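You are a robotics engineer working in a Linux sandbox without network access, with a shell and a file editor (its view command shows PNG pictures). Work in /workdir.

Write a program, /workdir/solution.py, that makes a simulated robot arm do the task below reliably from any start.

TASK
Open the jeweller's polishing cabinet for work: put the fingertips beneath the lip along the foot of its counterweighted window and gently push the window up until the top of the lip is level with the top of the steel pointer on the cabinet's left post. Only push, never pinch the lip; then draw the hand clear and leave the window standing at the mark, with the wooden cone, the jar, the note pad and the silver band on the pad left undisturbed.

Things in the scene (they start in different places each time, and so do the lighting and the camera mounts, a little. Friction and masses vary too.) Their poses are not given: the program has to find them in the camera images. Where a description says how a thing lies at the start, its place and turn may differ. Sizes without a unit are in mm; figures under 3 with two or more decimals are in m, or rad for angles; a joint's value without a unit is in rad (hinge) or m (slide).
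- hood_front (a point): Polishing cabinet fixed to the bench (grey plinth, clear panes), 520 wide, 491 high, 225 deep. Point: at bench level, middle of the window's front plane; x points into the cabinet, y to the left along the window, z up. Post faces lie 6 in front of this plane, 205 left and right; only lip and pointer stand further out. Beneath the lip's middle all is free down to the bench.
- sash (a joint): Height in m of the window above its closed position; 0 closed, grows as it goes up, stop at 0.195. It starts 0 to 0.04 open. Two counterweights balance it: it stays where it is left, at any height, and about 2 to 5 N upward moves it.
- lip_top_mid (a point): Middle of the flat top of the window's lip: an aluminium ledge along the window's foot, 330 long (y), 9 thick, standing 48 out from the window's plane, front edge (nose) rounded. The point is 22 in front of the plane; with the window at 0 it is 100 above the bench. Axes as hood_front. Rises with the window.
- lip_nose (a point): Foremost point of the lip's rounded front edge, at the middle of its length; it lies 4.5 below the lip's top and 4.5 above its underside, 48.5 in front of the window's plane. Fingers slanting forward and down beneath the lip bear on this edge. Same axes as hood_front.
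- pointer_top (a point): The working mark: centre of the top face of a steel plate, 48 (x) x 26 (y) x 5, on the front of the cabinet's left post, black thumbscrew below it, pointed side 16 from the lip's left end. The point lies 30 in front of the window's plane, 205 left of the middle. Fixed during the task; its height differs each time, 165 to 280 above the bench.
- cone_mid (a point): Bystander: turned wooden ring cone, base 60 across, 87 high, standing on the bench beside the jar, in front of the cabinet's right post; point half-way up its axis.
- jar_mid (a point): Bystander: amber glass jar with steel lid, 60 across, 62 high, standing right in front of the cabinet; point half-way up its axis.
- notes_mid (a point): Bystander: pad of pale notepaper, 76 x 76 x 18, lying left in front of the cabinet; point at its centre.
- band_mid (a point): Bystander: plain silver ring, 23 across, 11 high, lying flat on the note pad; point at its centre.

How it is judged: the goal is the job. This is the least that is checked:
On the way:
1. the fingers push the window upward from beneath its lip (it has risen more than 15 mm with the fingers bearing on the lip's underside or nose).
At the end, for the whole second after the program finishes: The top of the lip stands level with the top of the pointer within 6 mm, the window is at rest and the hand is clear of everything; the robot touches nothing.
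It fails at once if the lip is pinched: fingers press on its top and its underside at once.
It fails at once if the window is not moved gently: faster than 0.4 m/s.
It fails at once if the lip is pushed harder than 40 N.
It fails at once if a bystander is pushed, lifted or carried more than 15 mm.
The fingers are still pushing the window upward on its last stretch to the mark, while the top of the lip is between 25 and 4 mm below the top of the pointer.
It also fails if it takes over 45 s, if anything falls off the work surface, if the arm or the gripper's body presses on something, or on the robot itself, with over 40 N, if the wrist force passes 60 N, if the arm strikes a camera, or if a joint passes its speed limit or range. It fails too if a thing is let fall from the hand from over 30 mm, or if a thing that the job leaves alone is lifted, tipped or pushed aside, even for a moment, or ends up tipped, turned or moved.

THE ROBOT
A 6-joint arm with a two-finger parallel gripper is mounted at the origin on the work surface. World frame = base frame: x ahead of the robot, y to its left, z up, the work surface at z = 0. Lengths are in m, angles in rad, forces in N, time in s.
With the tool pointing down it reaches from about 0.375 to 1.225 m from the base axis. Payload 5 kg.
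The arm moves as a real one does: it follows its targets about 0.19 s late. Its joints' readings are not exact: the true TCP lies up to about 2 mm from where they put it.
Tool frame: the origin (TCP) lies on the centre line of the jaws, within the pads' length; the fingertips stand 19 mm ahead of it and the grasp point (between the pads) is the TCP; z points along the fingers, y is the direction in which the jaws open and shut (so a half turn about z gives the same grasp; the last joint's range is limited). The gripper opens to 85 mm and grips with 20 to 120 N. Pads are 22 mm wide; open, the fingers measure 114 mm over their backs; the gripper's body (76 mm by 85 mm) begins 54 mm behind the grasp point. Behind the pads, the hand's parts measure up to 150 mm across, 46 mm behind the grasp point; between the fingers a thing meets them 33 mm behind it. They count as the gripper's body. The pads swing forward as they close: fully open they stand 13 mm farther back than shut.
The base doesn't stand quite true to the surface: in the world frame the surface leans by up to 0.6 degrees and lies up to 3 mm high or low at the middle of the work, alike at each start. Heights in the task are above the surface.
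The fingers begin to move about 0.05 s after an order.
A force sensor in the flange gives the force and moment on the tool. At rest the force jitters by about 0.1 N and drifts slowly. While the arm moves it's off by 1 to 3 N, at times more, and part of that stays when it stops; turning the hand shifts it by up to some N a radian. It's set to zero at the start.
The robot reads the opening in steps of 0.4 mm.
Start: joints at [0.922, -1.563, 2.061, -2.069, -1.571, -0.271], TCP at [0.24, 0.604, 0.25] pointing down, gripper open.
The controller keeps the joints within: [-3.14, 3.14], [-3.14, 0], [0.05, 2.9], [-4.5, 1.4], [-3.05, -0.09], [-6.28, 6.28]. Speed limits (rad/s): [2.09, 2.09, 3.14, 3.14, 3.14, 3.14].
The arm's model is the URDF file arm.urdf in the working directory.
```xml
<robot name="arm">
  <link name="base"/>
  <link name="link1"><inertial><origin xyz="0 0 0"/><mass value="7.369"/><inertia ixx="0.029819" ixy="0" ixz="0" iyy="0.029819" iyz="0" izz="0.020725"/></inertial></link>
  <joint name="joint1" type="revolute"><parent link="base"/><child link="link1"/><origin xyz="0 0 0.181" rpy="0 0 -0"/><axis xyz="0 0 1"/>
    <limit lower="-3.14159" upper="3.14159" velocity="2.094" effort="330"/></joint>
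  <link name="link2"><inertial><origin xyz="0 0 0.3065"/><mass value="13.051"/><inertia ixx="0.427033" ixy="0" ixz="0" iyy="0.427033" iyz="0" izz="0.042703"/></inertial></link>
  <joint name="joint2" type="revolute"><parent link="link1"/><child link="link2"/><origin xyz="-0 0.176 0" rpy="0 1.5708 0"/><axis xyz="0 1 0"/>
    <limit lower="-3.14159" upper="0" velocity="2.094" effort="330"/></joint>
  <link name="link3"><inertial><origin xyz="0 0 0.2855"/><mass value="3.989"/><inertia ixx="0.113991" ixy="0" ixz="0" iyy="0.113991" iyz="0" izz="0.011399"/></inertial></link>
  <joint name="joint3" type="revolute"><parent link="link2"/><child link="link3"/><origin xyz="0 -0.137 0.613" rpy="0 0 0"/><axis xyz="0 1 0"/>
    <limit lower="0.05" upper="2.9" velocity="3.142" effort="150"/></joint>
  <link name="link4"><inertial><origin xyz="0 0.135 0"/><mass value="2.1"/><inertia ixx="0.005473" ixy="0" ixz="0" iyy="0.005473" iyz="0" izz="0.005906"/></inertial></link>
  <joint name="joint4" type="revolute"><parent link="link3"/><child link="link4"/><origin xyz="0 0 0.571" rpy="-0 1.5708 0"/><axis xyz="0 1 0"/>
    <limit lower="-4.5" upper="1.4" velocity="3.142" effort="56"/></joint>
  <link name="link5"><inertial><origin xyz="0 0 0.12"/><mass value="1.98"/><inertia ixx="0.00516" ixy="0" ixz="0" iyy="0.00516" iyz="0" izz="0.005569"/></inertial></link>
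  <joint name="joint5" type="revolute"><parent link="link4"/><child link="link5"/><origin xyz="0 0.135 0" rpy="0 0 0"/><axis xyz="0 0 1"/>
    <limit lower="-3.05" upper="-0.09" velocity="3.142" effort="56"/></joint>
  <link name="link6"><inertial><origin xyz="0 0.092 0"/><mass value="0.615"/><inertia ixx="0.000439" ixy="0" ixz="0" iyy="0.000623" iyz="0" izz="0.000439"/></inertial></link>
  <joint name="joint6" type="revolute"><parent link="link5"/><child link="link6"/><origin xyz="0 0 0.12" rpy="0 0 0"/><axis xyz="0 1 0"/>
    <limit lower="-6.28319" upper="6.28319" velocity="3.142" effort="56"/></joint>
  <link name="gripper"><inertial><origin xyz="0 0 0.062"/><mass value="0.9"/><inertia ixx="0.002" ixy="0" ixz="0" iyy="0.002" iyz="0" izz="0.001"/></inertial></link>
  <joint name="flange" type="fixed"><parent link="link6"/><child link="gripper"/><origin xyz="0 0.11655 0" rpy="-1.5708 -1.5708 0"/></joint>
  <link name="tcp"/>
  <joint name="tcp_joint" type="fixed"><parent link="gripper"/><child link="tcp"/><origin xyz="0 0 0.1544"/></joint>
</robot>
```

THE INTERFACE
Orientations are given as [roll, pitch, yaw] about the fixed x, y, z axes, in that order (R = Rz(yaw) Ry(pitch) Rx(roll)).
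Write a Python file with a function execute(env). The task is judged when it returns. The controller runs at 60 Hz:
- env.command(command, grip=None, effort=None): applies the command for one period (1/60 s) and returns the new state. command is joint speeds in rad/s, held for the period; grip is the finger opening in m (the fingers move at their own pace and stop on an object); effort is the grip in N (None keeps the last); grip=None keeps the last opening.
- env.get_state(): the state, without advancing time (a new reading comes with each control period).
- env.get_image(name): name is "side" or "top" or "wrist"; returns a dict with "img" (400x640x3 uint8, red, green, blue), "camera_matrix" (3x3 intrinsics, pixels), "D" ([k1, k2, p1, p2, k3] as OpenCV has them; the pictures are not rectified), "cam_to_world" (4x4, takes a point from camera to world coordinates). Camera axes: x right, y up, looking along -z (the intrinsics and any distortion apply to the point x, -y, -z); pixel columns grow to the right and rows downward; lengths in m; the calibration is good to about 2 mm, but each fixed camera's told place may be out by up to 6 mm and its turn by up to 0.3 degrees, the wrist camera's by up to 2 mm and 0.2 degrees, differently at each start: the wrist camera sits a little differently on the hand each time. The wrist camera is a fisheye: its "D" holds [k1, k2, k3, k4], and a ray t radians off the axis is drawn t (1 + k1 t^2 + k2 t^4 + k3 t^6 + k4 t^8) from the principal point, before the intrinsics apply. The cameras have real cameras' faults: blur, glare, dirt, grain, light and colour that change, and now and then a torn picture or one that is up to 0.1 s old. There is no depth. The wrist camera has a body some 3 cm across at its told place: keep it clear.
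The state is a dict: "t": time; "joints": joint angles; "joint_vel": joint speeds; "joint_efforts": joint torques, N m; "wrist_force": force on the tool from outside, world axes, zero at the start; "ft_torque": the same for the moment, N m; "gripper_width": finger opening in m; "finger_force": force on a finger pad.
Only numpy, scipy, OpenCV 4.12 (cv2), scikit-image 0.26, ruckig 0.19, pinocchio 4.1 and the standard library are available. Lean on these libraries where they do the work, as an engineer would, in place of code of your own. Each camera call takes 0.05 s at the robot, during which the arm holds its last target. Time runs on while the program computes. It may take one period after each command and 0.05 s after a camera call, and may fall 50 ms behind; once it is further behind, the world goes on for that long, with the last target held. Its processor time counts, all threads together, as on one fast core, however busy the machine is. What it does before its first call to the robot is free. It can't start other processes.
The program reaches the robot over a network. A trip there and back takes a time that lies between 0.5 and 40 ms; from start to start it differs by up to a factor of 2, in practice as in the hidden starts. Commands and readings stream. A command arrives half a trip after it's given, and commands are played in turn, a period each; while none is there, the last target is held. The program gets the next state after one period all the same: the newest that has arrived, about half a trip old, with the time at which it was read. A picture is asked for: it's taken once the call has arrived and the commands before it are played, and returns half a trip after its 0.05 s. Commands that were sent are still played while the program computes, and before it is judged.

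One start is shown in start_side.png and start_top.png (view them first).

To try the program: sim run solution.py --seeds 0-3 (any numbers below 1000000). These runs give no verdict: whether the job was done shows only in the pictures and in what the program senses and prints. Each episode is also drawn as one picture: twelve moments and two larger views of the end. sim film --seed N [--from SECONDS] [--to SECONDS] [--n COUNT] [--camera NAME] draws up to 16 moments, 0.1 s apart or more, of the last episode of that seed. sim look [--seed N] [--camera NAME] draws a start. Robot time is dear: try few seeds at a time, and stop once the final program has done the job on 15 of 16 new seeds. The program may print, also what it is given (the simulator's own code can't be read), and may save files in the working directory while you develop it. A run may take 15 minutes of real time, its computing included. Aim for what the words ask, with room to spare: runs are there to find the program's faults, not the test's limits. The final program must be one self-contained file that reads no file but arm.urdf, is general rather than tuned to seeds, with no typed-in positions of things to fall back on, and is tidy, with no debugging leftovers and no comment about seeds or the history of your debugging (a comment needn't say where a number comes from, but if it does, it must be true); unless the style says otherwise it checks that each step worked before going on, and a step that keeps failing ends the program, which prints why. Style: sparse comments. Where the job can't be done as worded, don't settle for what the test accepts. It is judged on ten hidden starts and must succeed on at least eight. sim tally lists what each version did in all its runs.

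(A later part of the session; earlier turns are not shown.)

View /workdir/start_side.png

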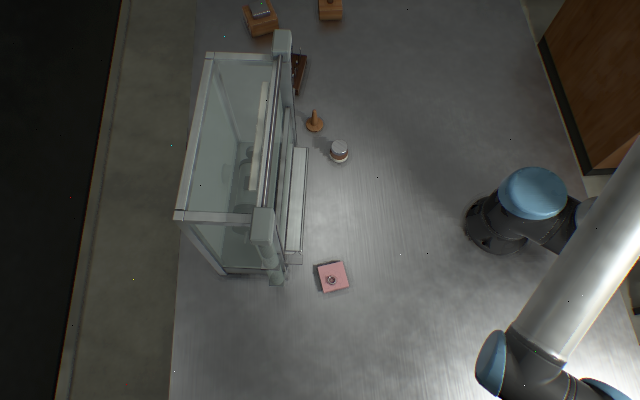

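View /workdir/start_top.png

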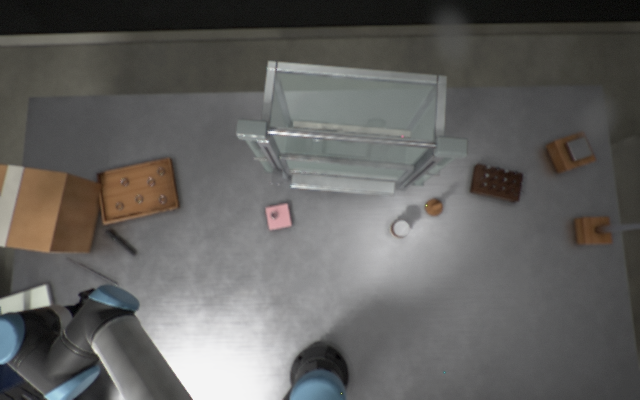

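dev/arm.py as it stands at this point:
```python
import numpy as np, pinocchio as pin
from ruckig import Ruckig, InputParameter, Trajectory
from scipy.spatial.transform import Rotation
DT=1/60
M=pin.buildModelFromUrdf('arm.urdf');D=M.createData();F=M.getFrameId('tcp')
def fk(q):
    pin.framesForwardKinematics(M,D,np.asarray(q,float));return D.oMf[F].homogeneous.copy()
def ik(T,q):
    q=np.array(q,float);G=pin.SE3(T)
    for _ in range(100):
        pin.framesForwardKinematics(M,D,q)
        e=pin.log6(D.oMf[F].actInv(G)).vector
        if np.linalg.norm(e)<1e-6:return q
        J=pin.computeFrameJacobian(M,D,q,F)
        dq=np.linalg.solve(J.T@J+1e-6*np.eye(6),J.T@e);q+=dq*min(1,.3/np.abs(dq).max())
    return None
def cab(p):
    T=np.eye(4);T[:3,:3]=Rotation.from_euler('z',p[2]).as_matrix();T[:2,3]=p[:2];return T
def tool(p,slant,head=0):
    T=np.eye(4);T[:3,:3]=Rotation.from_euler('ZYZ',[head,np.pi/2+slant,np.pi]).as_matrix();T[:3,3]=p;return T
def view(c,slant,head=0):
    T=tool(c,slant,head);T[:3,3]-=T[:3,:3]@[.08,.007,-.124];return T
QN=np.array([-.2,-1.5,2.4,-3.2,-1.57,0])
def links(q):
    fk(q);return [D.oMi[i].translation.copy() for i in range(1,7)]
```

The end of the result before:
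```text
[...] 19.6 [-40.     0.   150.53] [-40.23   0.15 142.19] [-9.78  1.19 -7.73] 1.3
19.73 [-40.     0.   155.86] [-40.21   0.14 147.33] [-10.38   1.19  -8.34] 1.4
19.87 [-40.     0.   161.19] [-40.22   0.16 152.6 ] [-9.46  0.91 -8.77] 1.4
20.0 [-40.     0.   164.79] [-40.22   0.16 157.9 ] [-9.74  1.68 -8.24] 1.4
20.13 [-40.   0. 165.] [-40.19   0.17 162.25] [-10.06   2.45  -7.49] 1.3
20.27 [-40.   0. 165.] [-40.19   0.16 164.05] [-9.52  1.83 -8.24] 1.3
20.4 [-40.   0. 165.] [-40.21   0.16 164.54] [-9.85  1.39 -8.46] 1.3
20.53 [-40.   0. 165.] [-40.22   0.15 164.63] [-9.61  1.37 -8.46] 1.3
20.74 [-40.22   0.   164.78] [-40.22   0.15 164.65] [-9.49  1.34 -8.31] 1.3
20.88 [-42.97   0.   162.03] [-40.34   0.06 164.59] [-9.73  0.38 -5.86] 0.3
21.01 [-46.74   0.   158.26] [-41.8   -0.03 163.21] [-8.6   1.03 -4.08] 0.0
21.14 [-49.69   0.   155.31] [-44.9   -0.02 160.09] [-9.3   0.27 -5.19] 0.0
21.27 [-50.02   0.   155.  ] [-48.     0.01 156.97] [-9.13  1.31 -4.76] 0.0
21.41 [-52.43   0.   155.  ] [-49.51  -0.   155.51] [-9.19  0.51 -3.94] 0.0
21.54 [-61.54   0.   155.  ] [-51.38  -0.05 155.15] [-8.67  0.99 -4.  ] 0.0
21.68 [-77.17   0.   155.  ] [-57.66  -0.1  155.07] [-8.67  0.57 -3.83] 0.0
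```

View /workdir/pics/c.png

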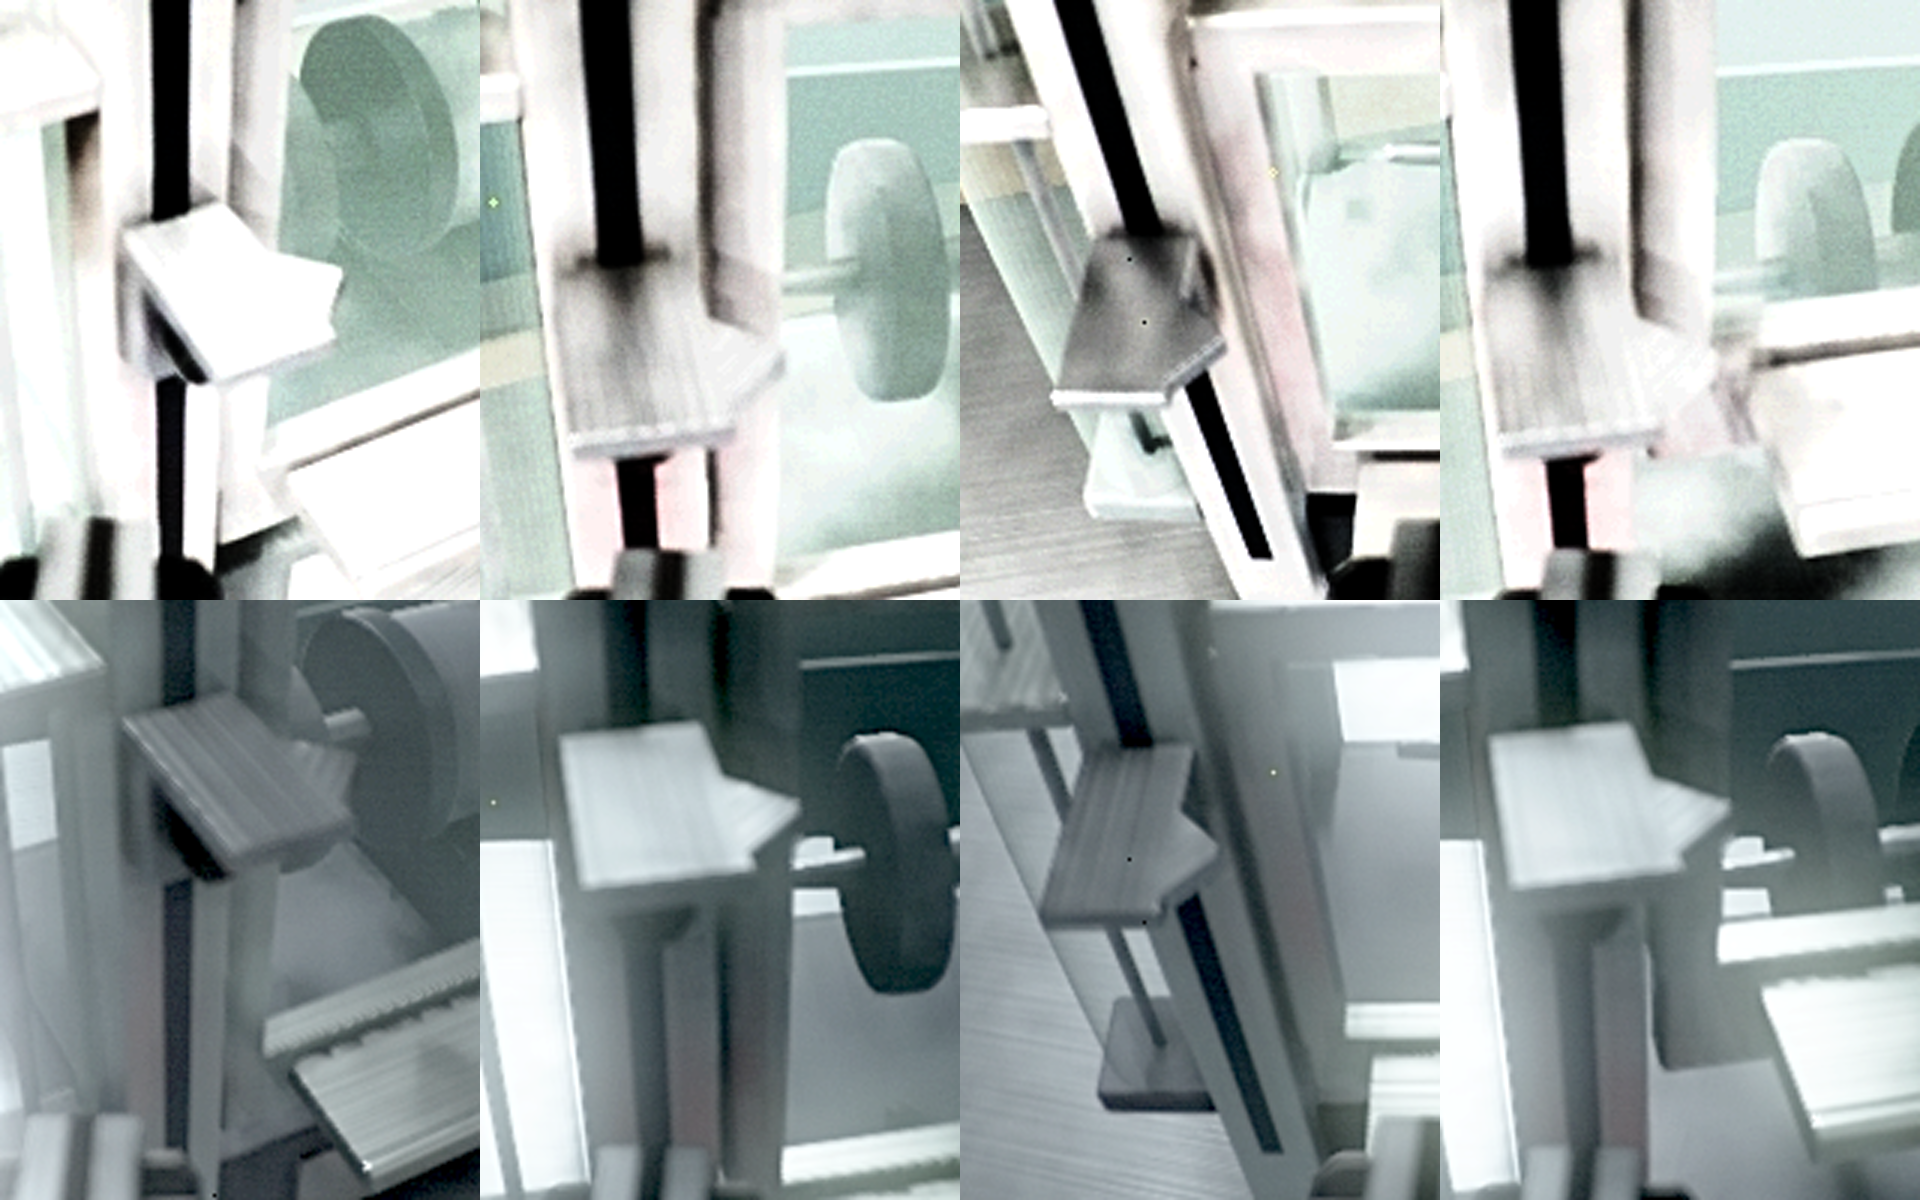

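```bash
cd /workdir; cat > dev/ba.py <<'E'
import sys;sys.path.insert(0,'dev')
from arm import *
import pickle,cv2
from scipy.optimize import least_squares
np.set_printoptions(precision=4,suppress=True,linewidth=200)
def proj(im,P):
    T=np.array(im['cam_to_world']);p=(P-T[:3,3])@T[:3,:3]*[1,-1,-1];K=np.array(im['camera_matrix'])
    r=np.hypot(p[...,0],p[...,1]);t=np.arctan2(r,p[...,2]);t=t*(1+im['D'][0]*t*t)
    return p[...,:2]*(t/r)[...,None]*[K[0,0],K[1,1]]+K[:2,2]
def rect(im,C,o,u,v,nu,nv,res):
    P=np.array(o)+res*(np.arange(nv)[:,None,None]*np.array(v)+np.arange(nu)[None,:,None]*np.array(u))
    uv=proj(im,P@C[:3,:3].T+C[:3,3]).astype(np.float32)
    return cv2.remap(im['img'],uv[...,0],uv[...,1],cv2.INTER_CUBIC)
if __name__=='__main__':
    # points clicked in the enlarged crops
    cs={'e':(340,190,0),'b':(310,180,480),'a':(210,190,960),'b2':(320,180,1440)}
    pts={0:{'bl':{'e':(124,230),'a':(1100,237)},'br':{'e':(213,201),'a':(1196,235)},'tip':{'e':(342,267),'a':(1224,340),'b':(783,353)},'fl':{'a':(1056,391),'b':(571,433),'e':(222,372)},'fr':{'a':(1171,392),'b':(731,424),'e':(333,330)}},
     1:{'bl':{'e':(124,718),'b':(559,733),'a':(1097,746)},'br':{'e':(218,696),'b':(700,722),'a':(1191,745)},'tip':{'b':(800,803),'a':(1219,845),'e':(355,752)},'fl':{'b':(581,888),'a':(1044,905),'e':(230,857)},'fr':{'b':(756,869),'a':(1166,900),'e':(352,820)}}}
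    for s in (0,1):
        o=pickle.load(open(f'data/p1_{s}.pkl','rb'));V={k:im for k,im,st in o['v']};C=o['C']
        for n,d in pts[s].items():
            f=lambda p:np.concatenate([proj(V[k],C[:3,:3]@p+C[:3,3])-((np.array(c)-[cs[k][2]+1,600*s+1])/3+[cs[k][0]-70,cs[k][1]-100]) for k,c in d.items()])
            r=least_squares(f,[0,.2,.2]);print(s,n,r.x,np.abs(r.fun).max())
        L=[rect(V[k],C,[-.006,.28,.42],[0,-1,0],[0,0,-1],560,430,.001) for k in('far','e','a','d','out','b2')]
        g=np.vstack([np.hstack(L[:3]),np.hstack(L[3:])])/180.
        cv2.imwrite(f'pics/r{s}.png',(np.clip(g,0,1)**(2.5 if s==0 else .6)*255)[...,::-1])
E
python dev/ba.py
```

View /workdir/pics/r0.png

View /workdir/pics/r1.png

```text
0 bl [-0.0076  0.2156  0.2307] 1.0535419911614383
0 br [-0.0048  0.1924  0.2286] 1.8012922729797936
0 tip [-0.0387  0.1802  0.2311] 1.7026431180900659
0 fl [-0.0538  0.2168  0.2314] 0.7884686163241668
0 fr [-0.052   0.1911  0.2288] 1.6614525043142976
1 bl [-0.0008  0.2126  0.255 ] 1.4859720788957986
1 br [-0.0005  0.1889  0.2543] 1.9879564339589137
1 tip [-0.034   0.1773  0.257 ] 1.0007769049446154
1 fl [-0.0485  0.2133  0.2546] 0.8303300710286976
1 fr [-0.0476  0.187   0.2542] 1.4795526471153835
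[ WARN:0@0.481] global loadsave.cpp:1063 imwrite_ Unsupported depth image for selected encoder is fallbacked to CV_8U.
```

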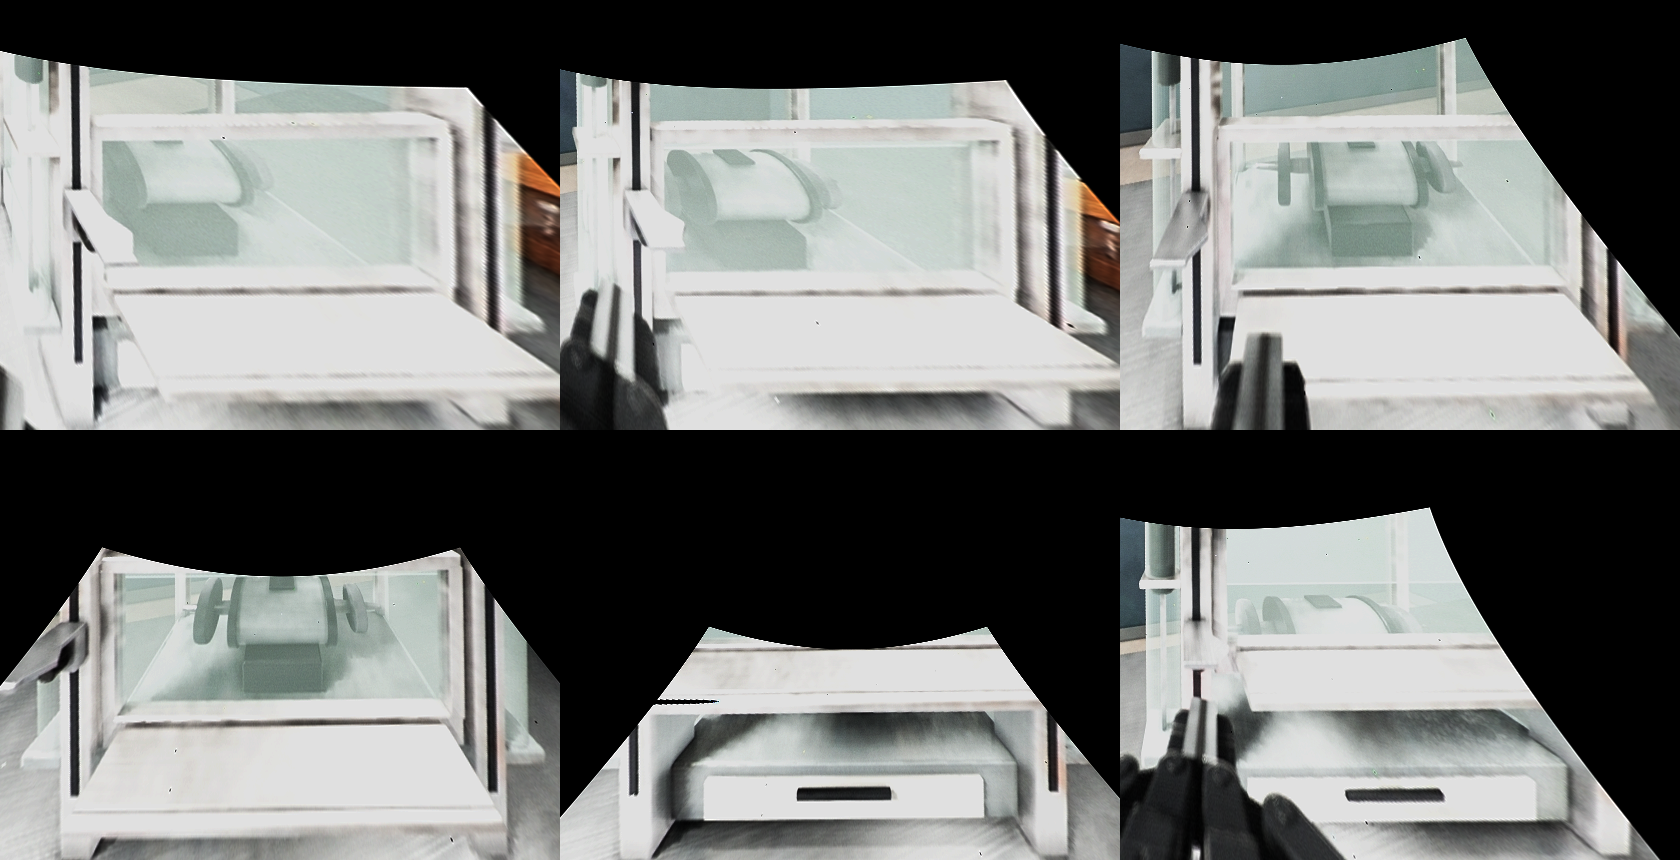

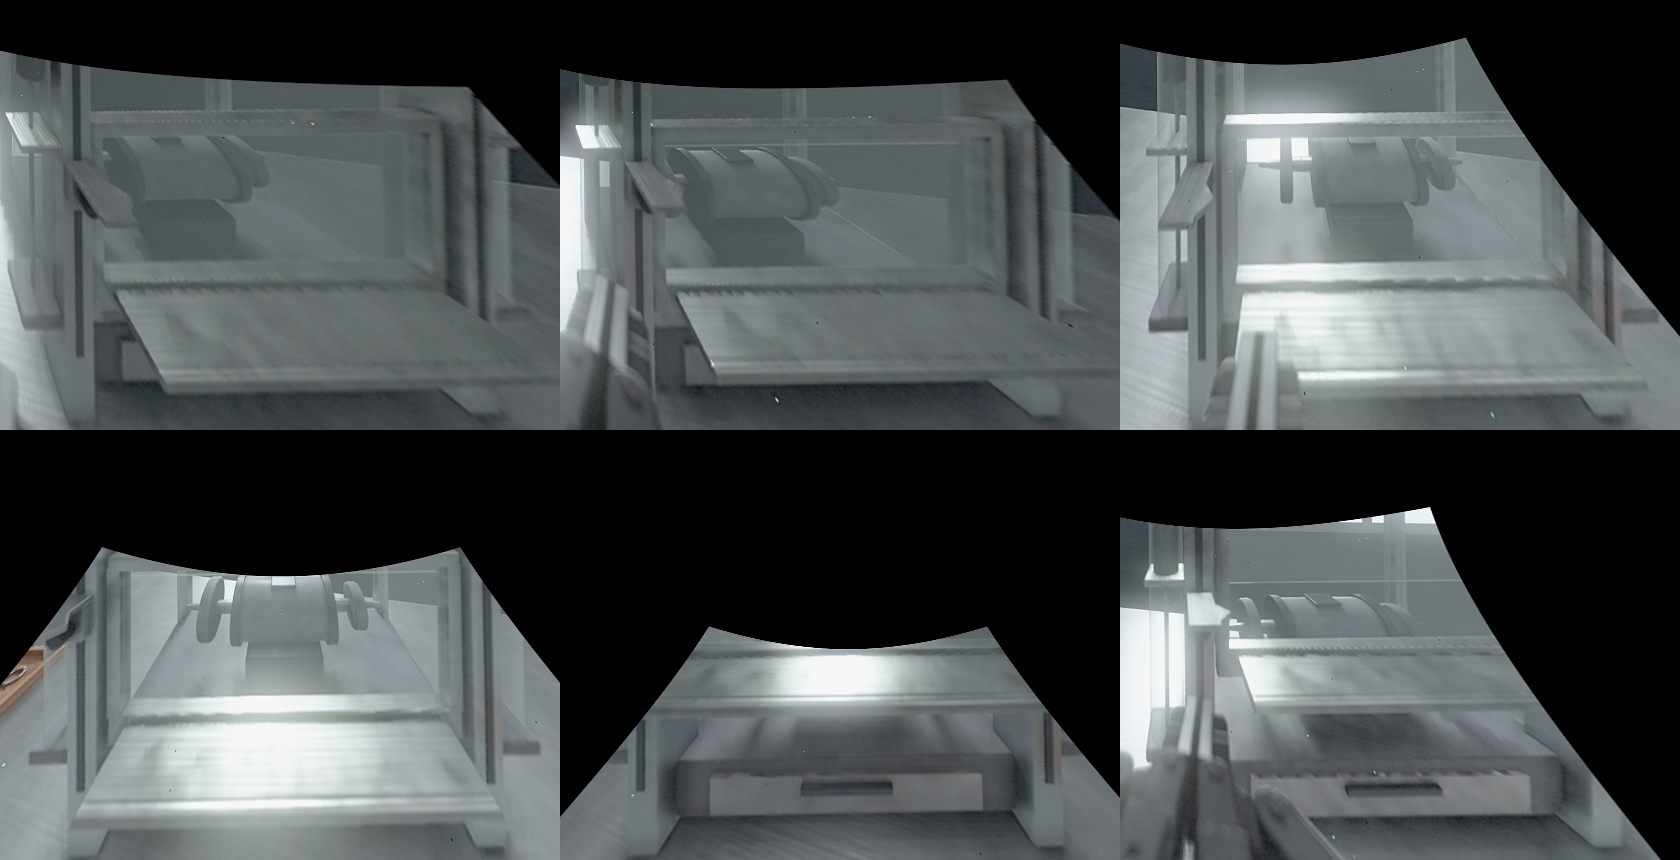

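```bash
cd /workdir; cat > dev/cal.py <<'E'
import sys;sys.path.insert(0,'dev')
from ba import *
from scipy.ndimage import map_coordinates
def prep(im):
    g=cv2.medianBlur(im['img'],3).astype(np.float32).mean(2)
    im['g']=cv2.GaussianBlur(np.log(g+20),(0,0),.8);return im
def Cm(x):
    T=np.eye(4);T[:3,:3]=Rotation.from_euler('xyz',x[3:6]).as_matrix();T[:3,3]=x[:3];return T
def pj(im,x,P):
    C=Cm(x);return proj(im,P@C[:3,:3].T+C[:3,3])
def ok(uv):return (uv[...,0]>5)&(uv[...,0]<634)&(uv[...,1]>5)&(uv[...,1]<np.minimum(394,255+np.maximum(0,abs(uv[...,0]-300)-50)*.45))
def prof(im,x,a,b,offs):
    P=a[:,None]+np.linspace(.1,.9,9)[None,:,None]*(b-a)[:,None];uv=pj(im,x,P)
    t=uv[:,-1]-uv[:,0];n=t[:,::-1]*[1,-1]/np.linalg.norm(t,axis=1)[:,None]
    S=uv[:,:,None]+offs[None,None,:,None]*n[:,None,None]
    f=lambda S:map_coordinates(im['g'],[S[...,1],S[...,0]],order=1)
    g=(f(S+.7*n[:,None,None])-f(S-.7*n[:,None,None])).mean(1)
    return g,uv[:,4],n,ok(uv).all(1)
def edges(x):
    h=x[6];E=[];w=x[7]
    for y in(.205,-.205):
        for z in np.arange(.065,.36,.02):
            if y>0 and h-.09<z<h:continue
            E+=[([-.006,y+w,z+.02],[-.006,y+w,z],-1),([-.006,y-w,z],[-.006,y-w,z+.02],-1)]
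        E+=[([-.006,y+.003,.06],[-.006,y-.003,.06],-1)]
    c=[(-.006,.192),(-.006,.218),(-.054,.218),(-.054,.192)]
    for i in range(3):E.append(([*c[i],h],[*c[i+1],h],0))
    return [np.array(k,float) for k in zip(*E)]
def fit(V,x):
    for r in(10,5,3,2,2):
        a,b,pol=edges(x);offs=np.arange(-r,r+.1,.1);obs=[]
        for im in V:
            g,m,n,v=prof(im,x,a,b,offs);g=np.where(pol[:,None]==0,abs(g),g*pol[:,None]);i=g.argmax(1);v&=(i>0)&(i<len(offs)-1)&(g.max(1)>.02)
            obs.append((im,v,m+offs[i][:,None]*n,n))
        def f(x_):
            a,b,_=edges2(x_,x)
            return np.concatenate([((pj(im,x_,(a+b)/2)-m)*n).sum(1)[v] for im,v,m,n in obs])
        R=least_squares(f,x,loss='cauchy',f_scale=.5,x_scale=.001);x=R.x
    print(x,np.median(abs(R.fun)),len(R.fun));return x
def edges2(x_,x):
    y=x.copy();y[7]=x_[7];a,b,p=edges(y);a[-3:,2]=b[-3:,2]=x_[6];return a,b,p
X={}
for s in(0,1):
    o=pickle.load(open(f'data/p1_{s}.pkl','rb'));V={k:prep(im) for k,im,st in o['v']}
    x=np.array([[.679,.003,0,0,0,-.1876,.23,.004],[.646,.053,0,0,0,.1786,.255,.004]][s])
    x=X[s]=fit([V[k] for k in('far','e','b','a','d','b2')],x)
    ys=np.array([-.15,-.05,.05]);out=[]
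    for z0 in(.07,.24):
        xs=np.arange(-.06,.03,.00025);zs=np.arange(z0+.09,z0,-.00025);XX,ZZ=np.meshgrid(xs,zs);acc=[]
        for k in('e','b','a','d','pre'):
            im=V[k];P=np.stack([XX,0*XX,ZZ],-1);g=0
            for y in np.linspace(.02,.12,25) if k in 'eb' else np.linspace(-.06,.06,25):
                uv=pj(im,x,P+[0,y,0]).astype(np.float32);u2=pj(im,x,P+[0,y+.001,0])-uv;n=(u2[...,::-1]*[1,-1]/np.linalg.norm(u2,axis=-1)[...,None]).astype(np.float32)
                g=g+(cv2.remap(im['g'],uv+.7*n,None,1)-cv2.remap(im['g'],uv-.7*n,None,1))*ok(uv)
            acc.append(np.tanh(abs(g)/25/.04))
        I=(np.stack([acc[1]+acc[0]*.3,acc[3]+acc[2]*.3,acc[4]*1.3],-1)/1.3*255).astype(np.uint8);I=cv2.resize(I,None,fx=2,fy=2)
        for i in range(0,720,80):
            I[i,::4]=255;I[::4,i]=255;cv2.putText(I,str(round(z0*1e3+90-i/8)),(0,i+12),0,.4,(255,255,255));cv2.putText(I,str(round(-60+i/8)),(i,715),0,.4,(255,255,255))
        out.append(I)
    cv2.imwrite(f'pics/x{s}.png',np.hstack(out))
pickle.dump(X,open('data/X.pkl','wb'))
E
python dev/cal.py
```

View /workdir/pics/x0.png

View /workdir/pics/x1.png

```text
[ 0.6754  0.0009  0.0038 -0.0087  0.0071 -0.1919  0.2281  0.0038] 0.282429581824602 134
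[ 0.6434  0.0497  0.0027 -0.0098  0.0088  0.1785  0.2554  0.0039] 0.20458196110108479 148
```

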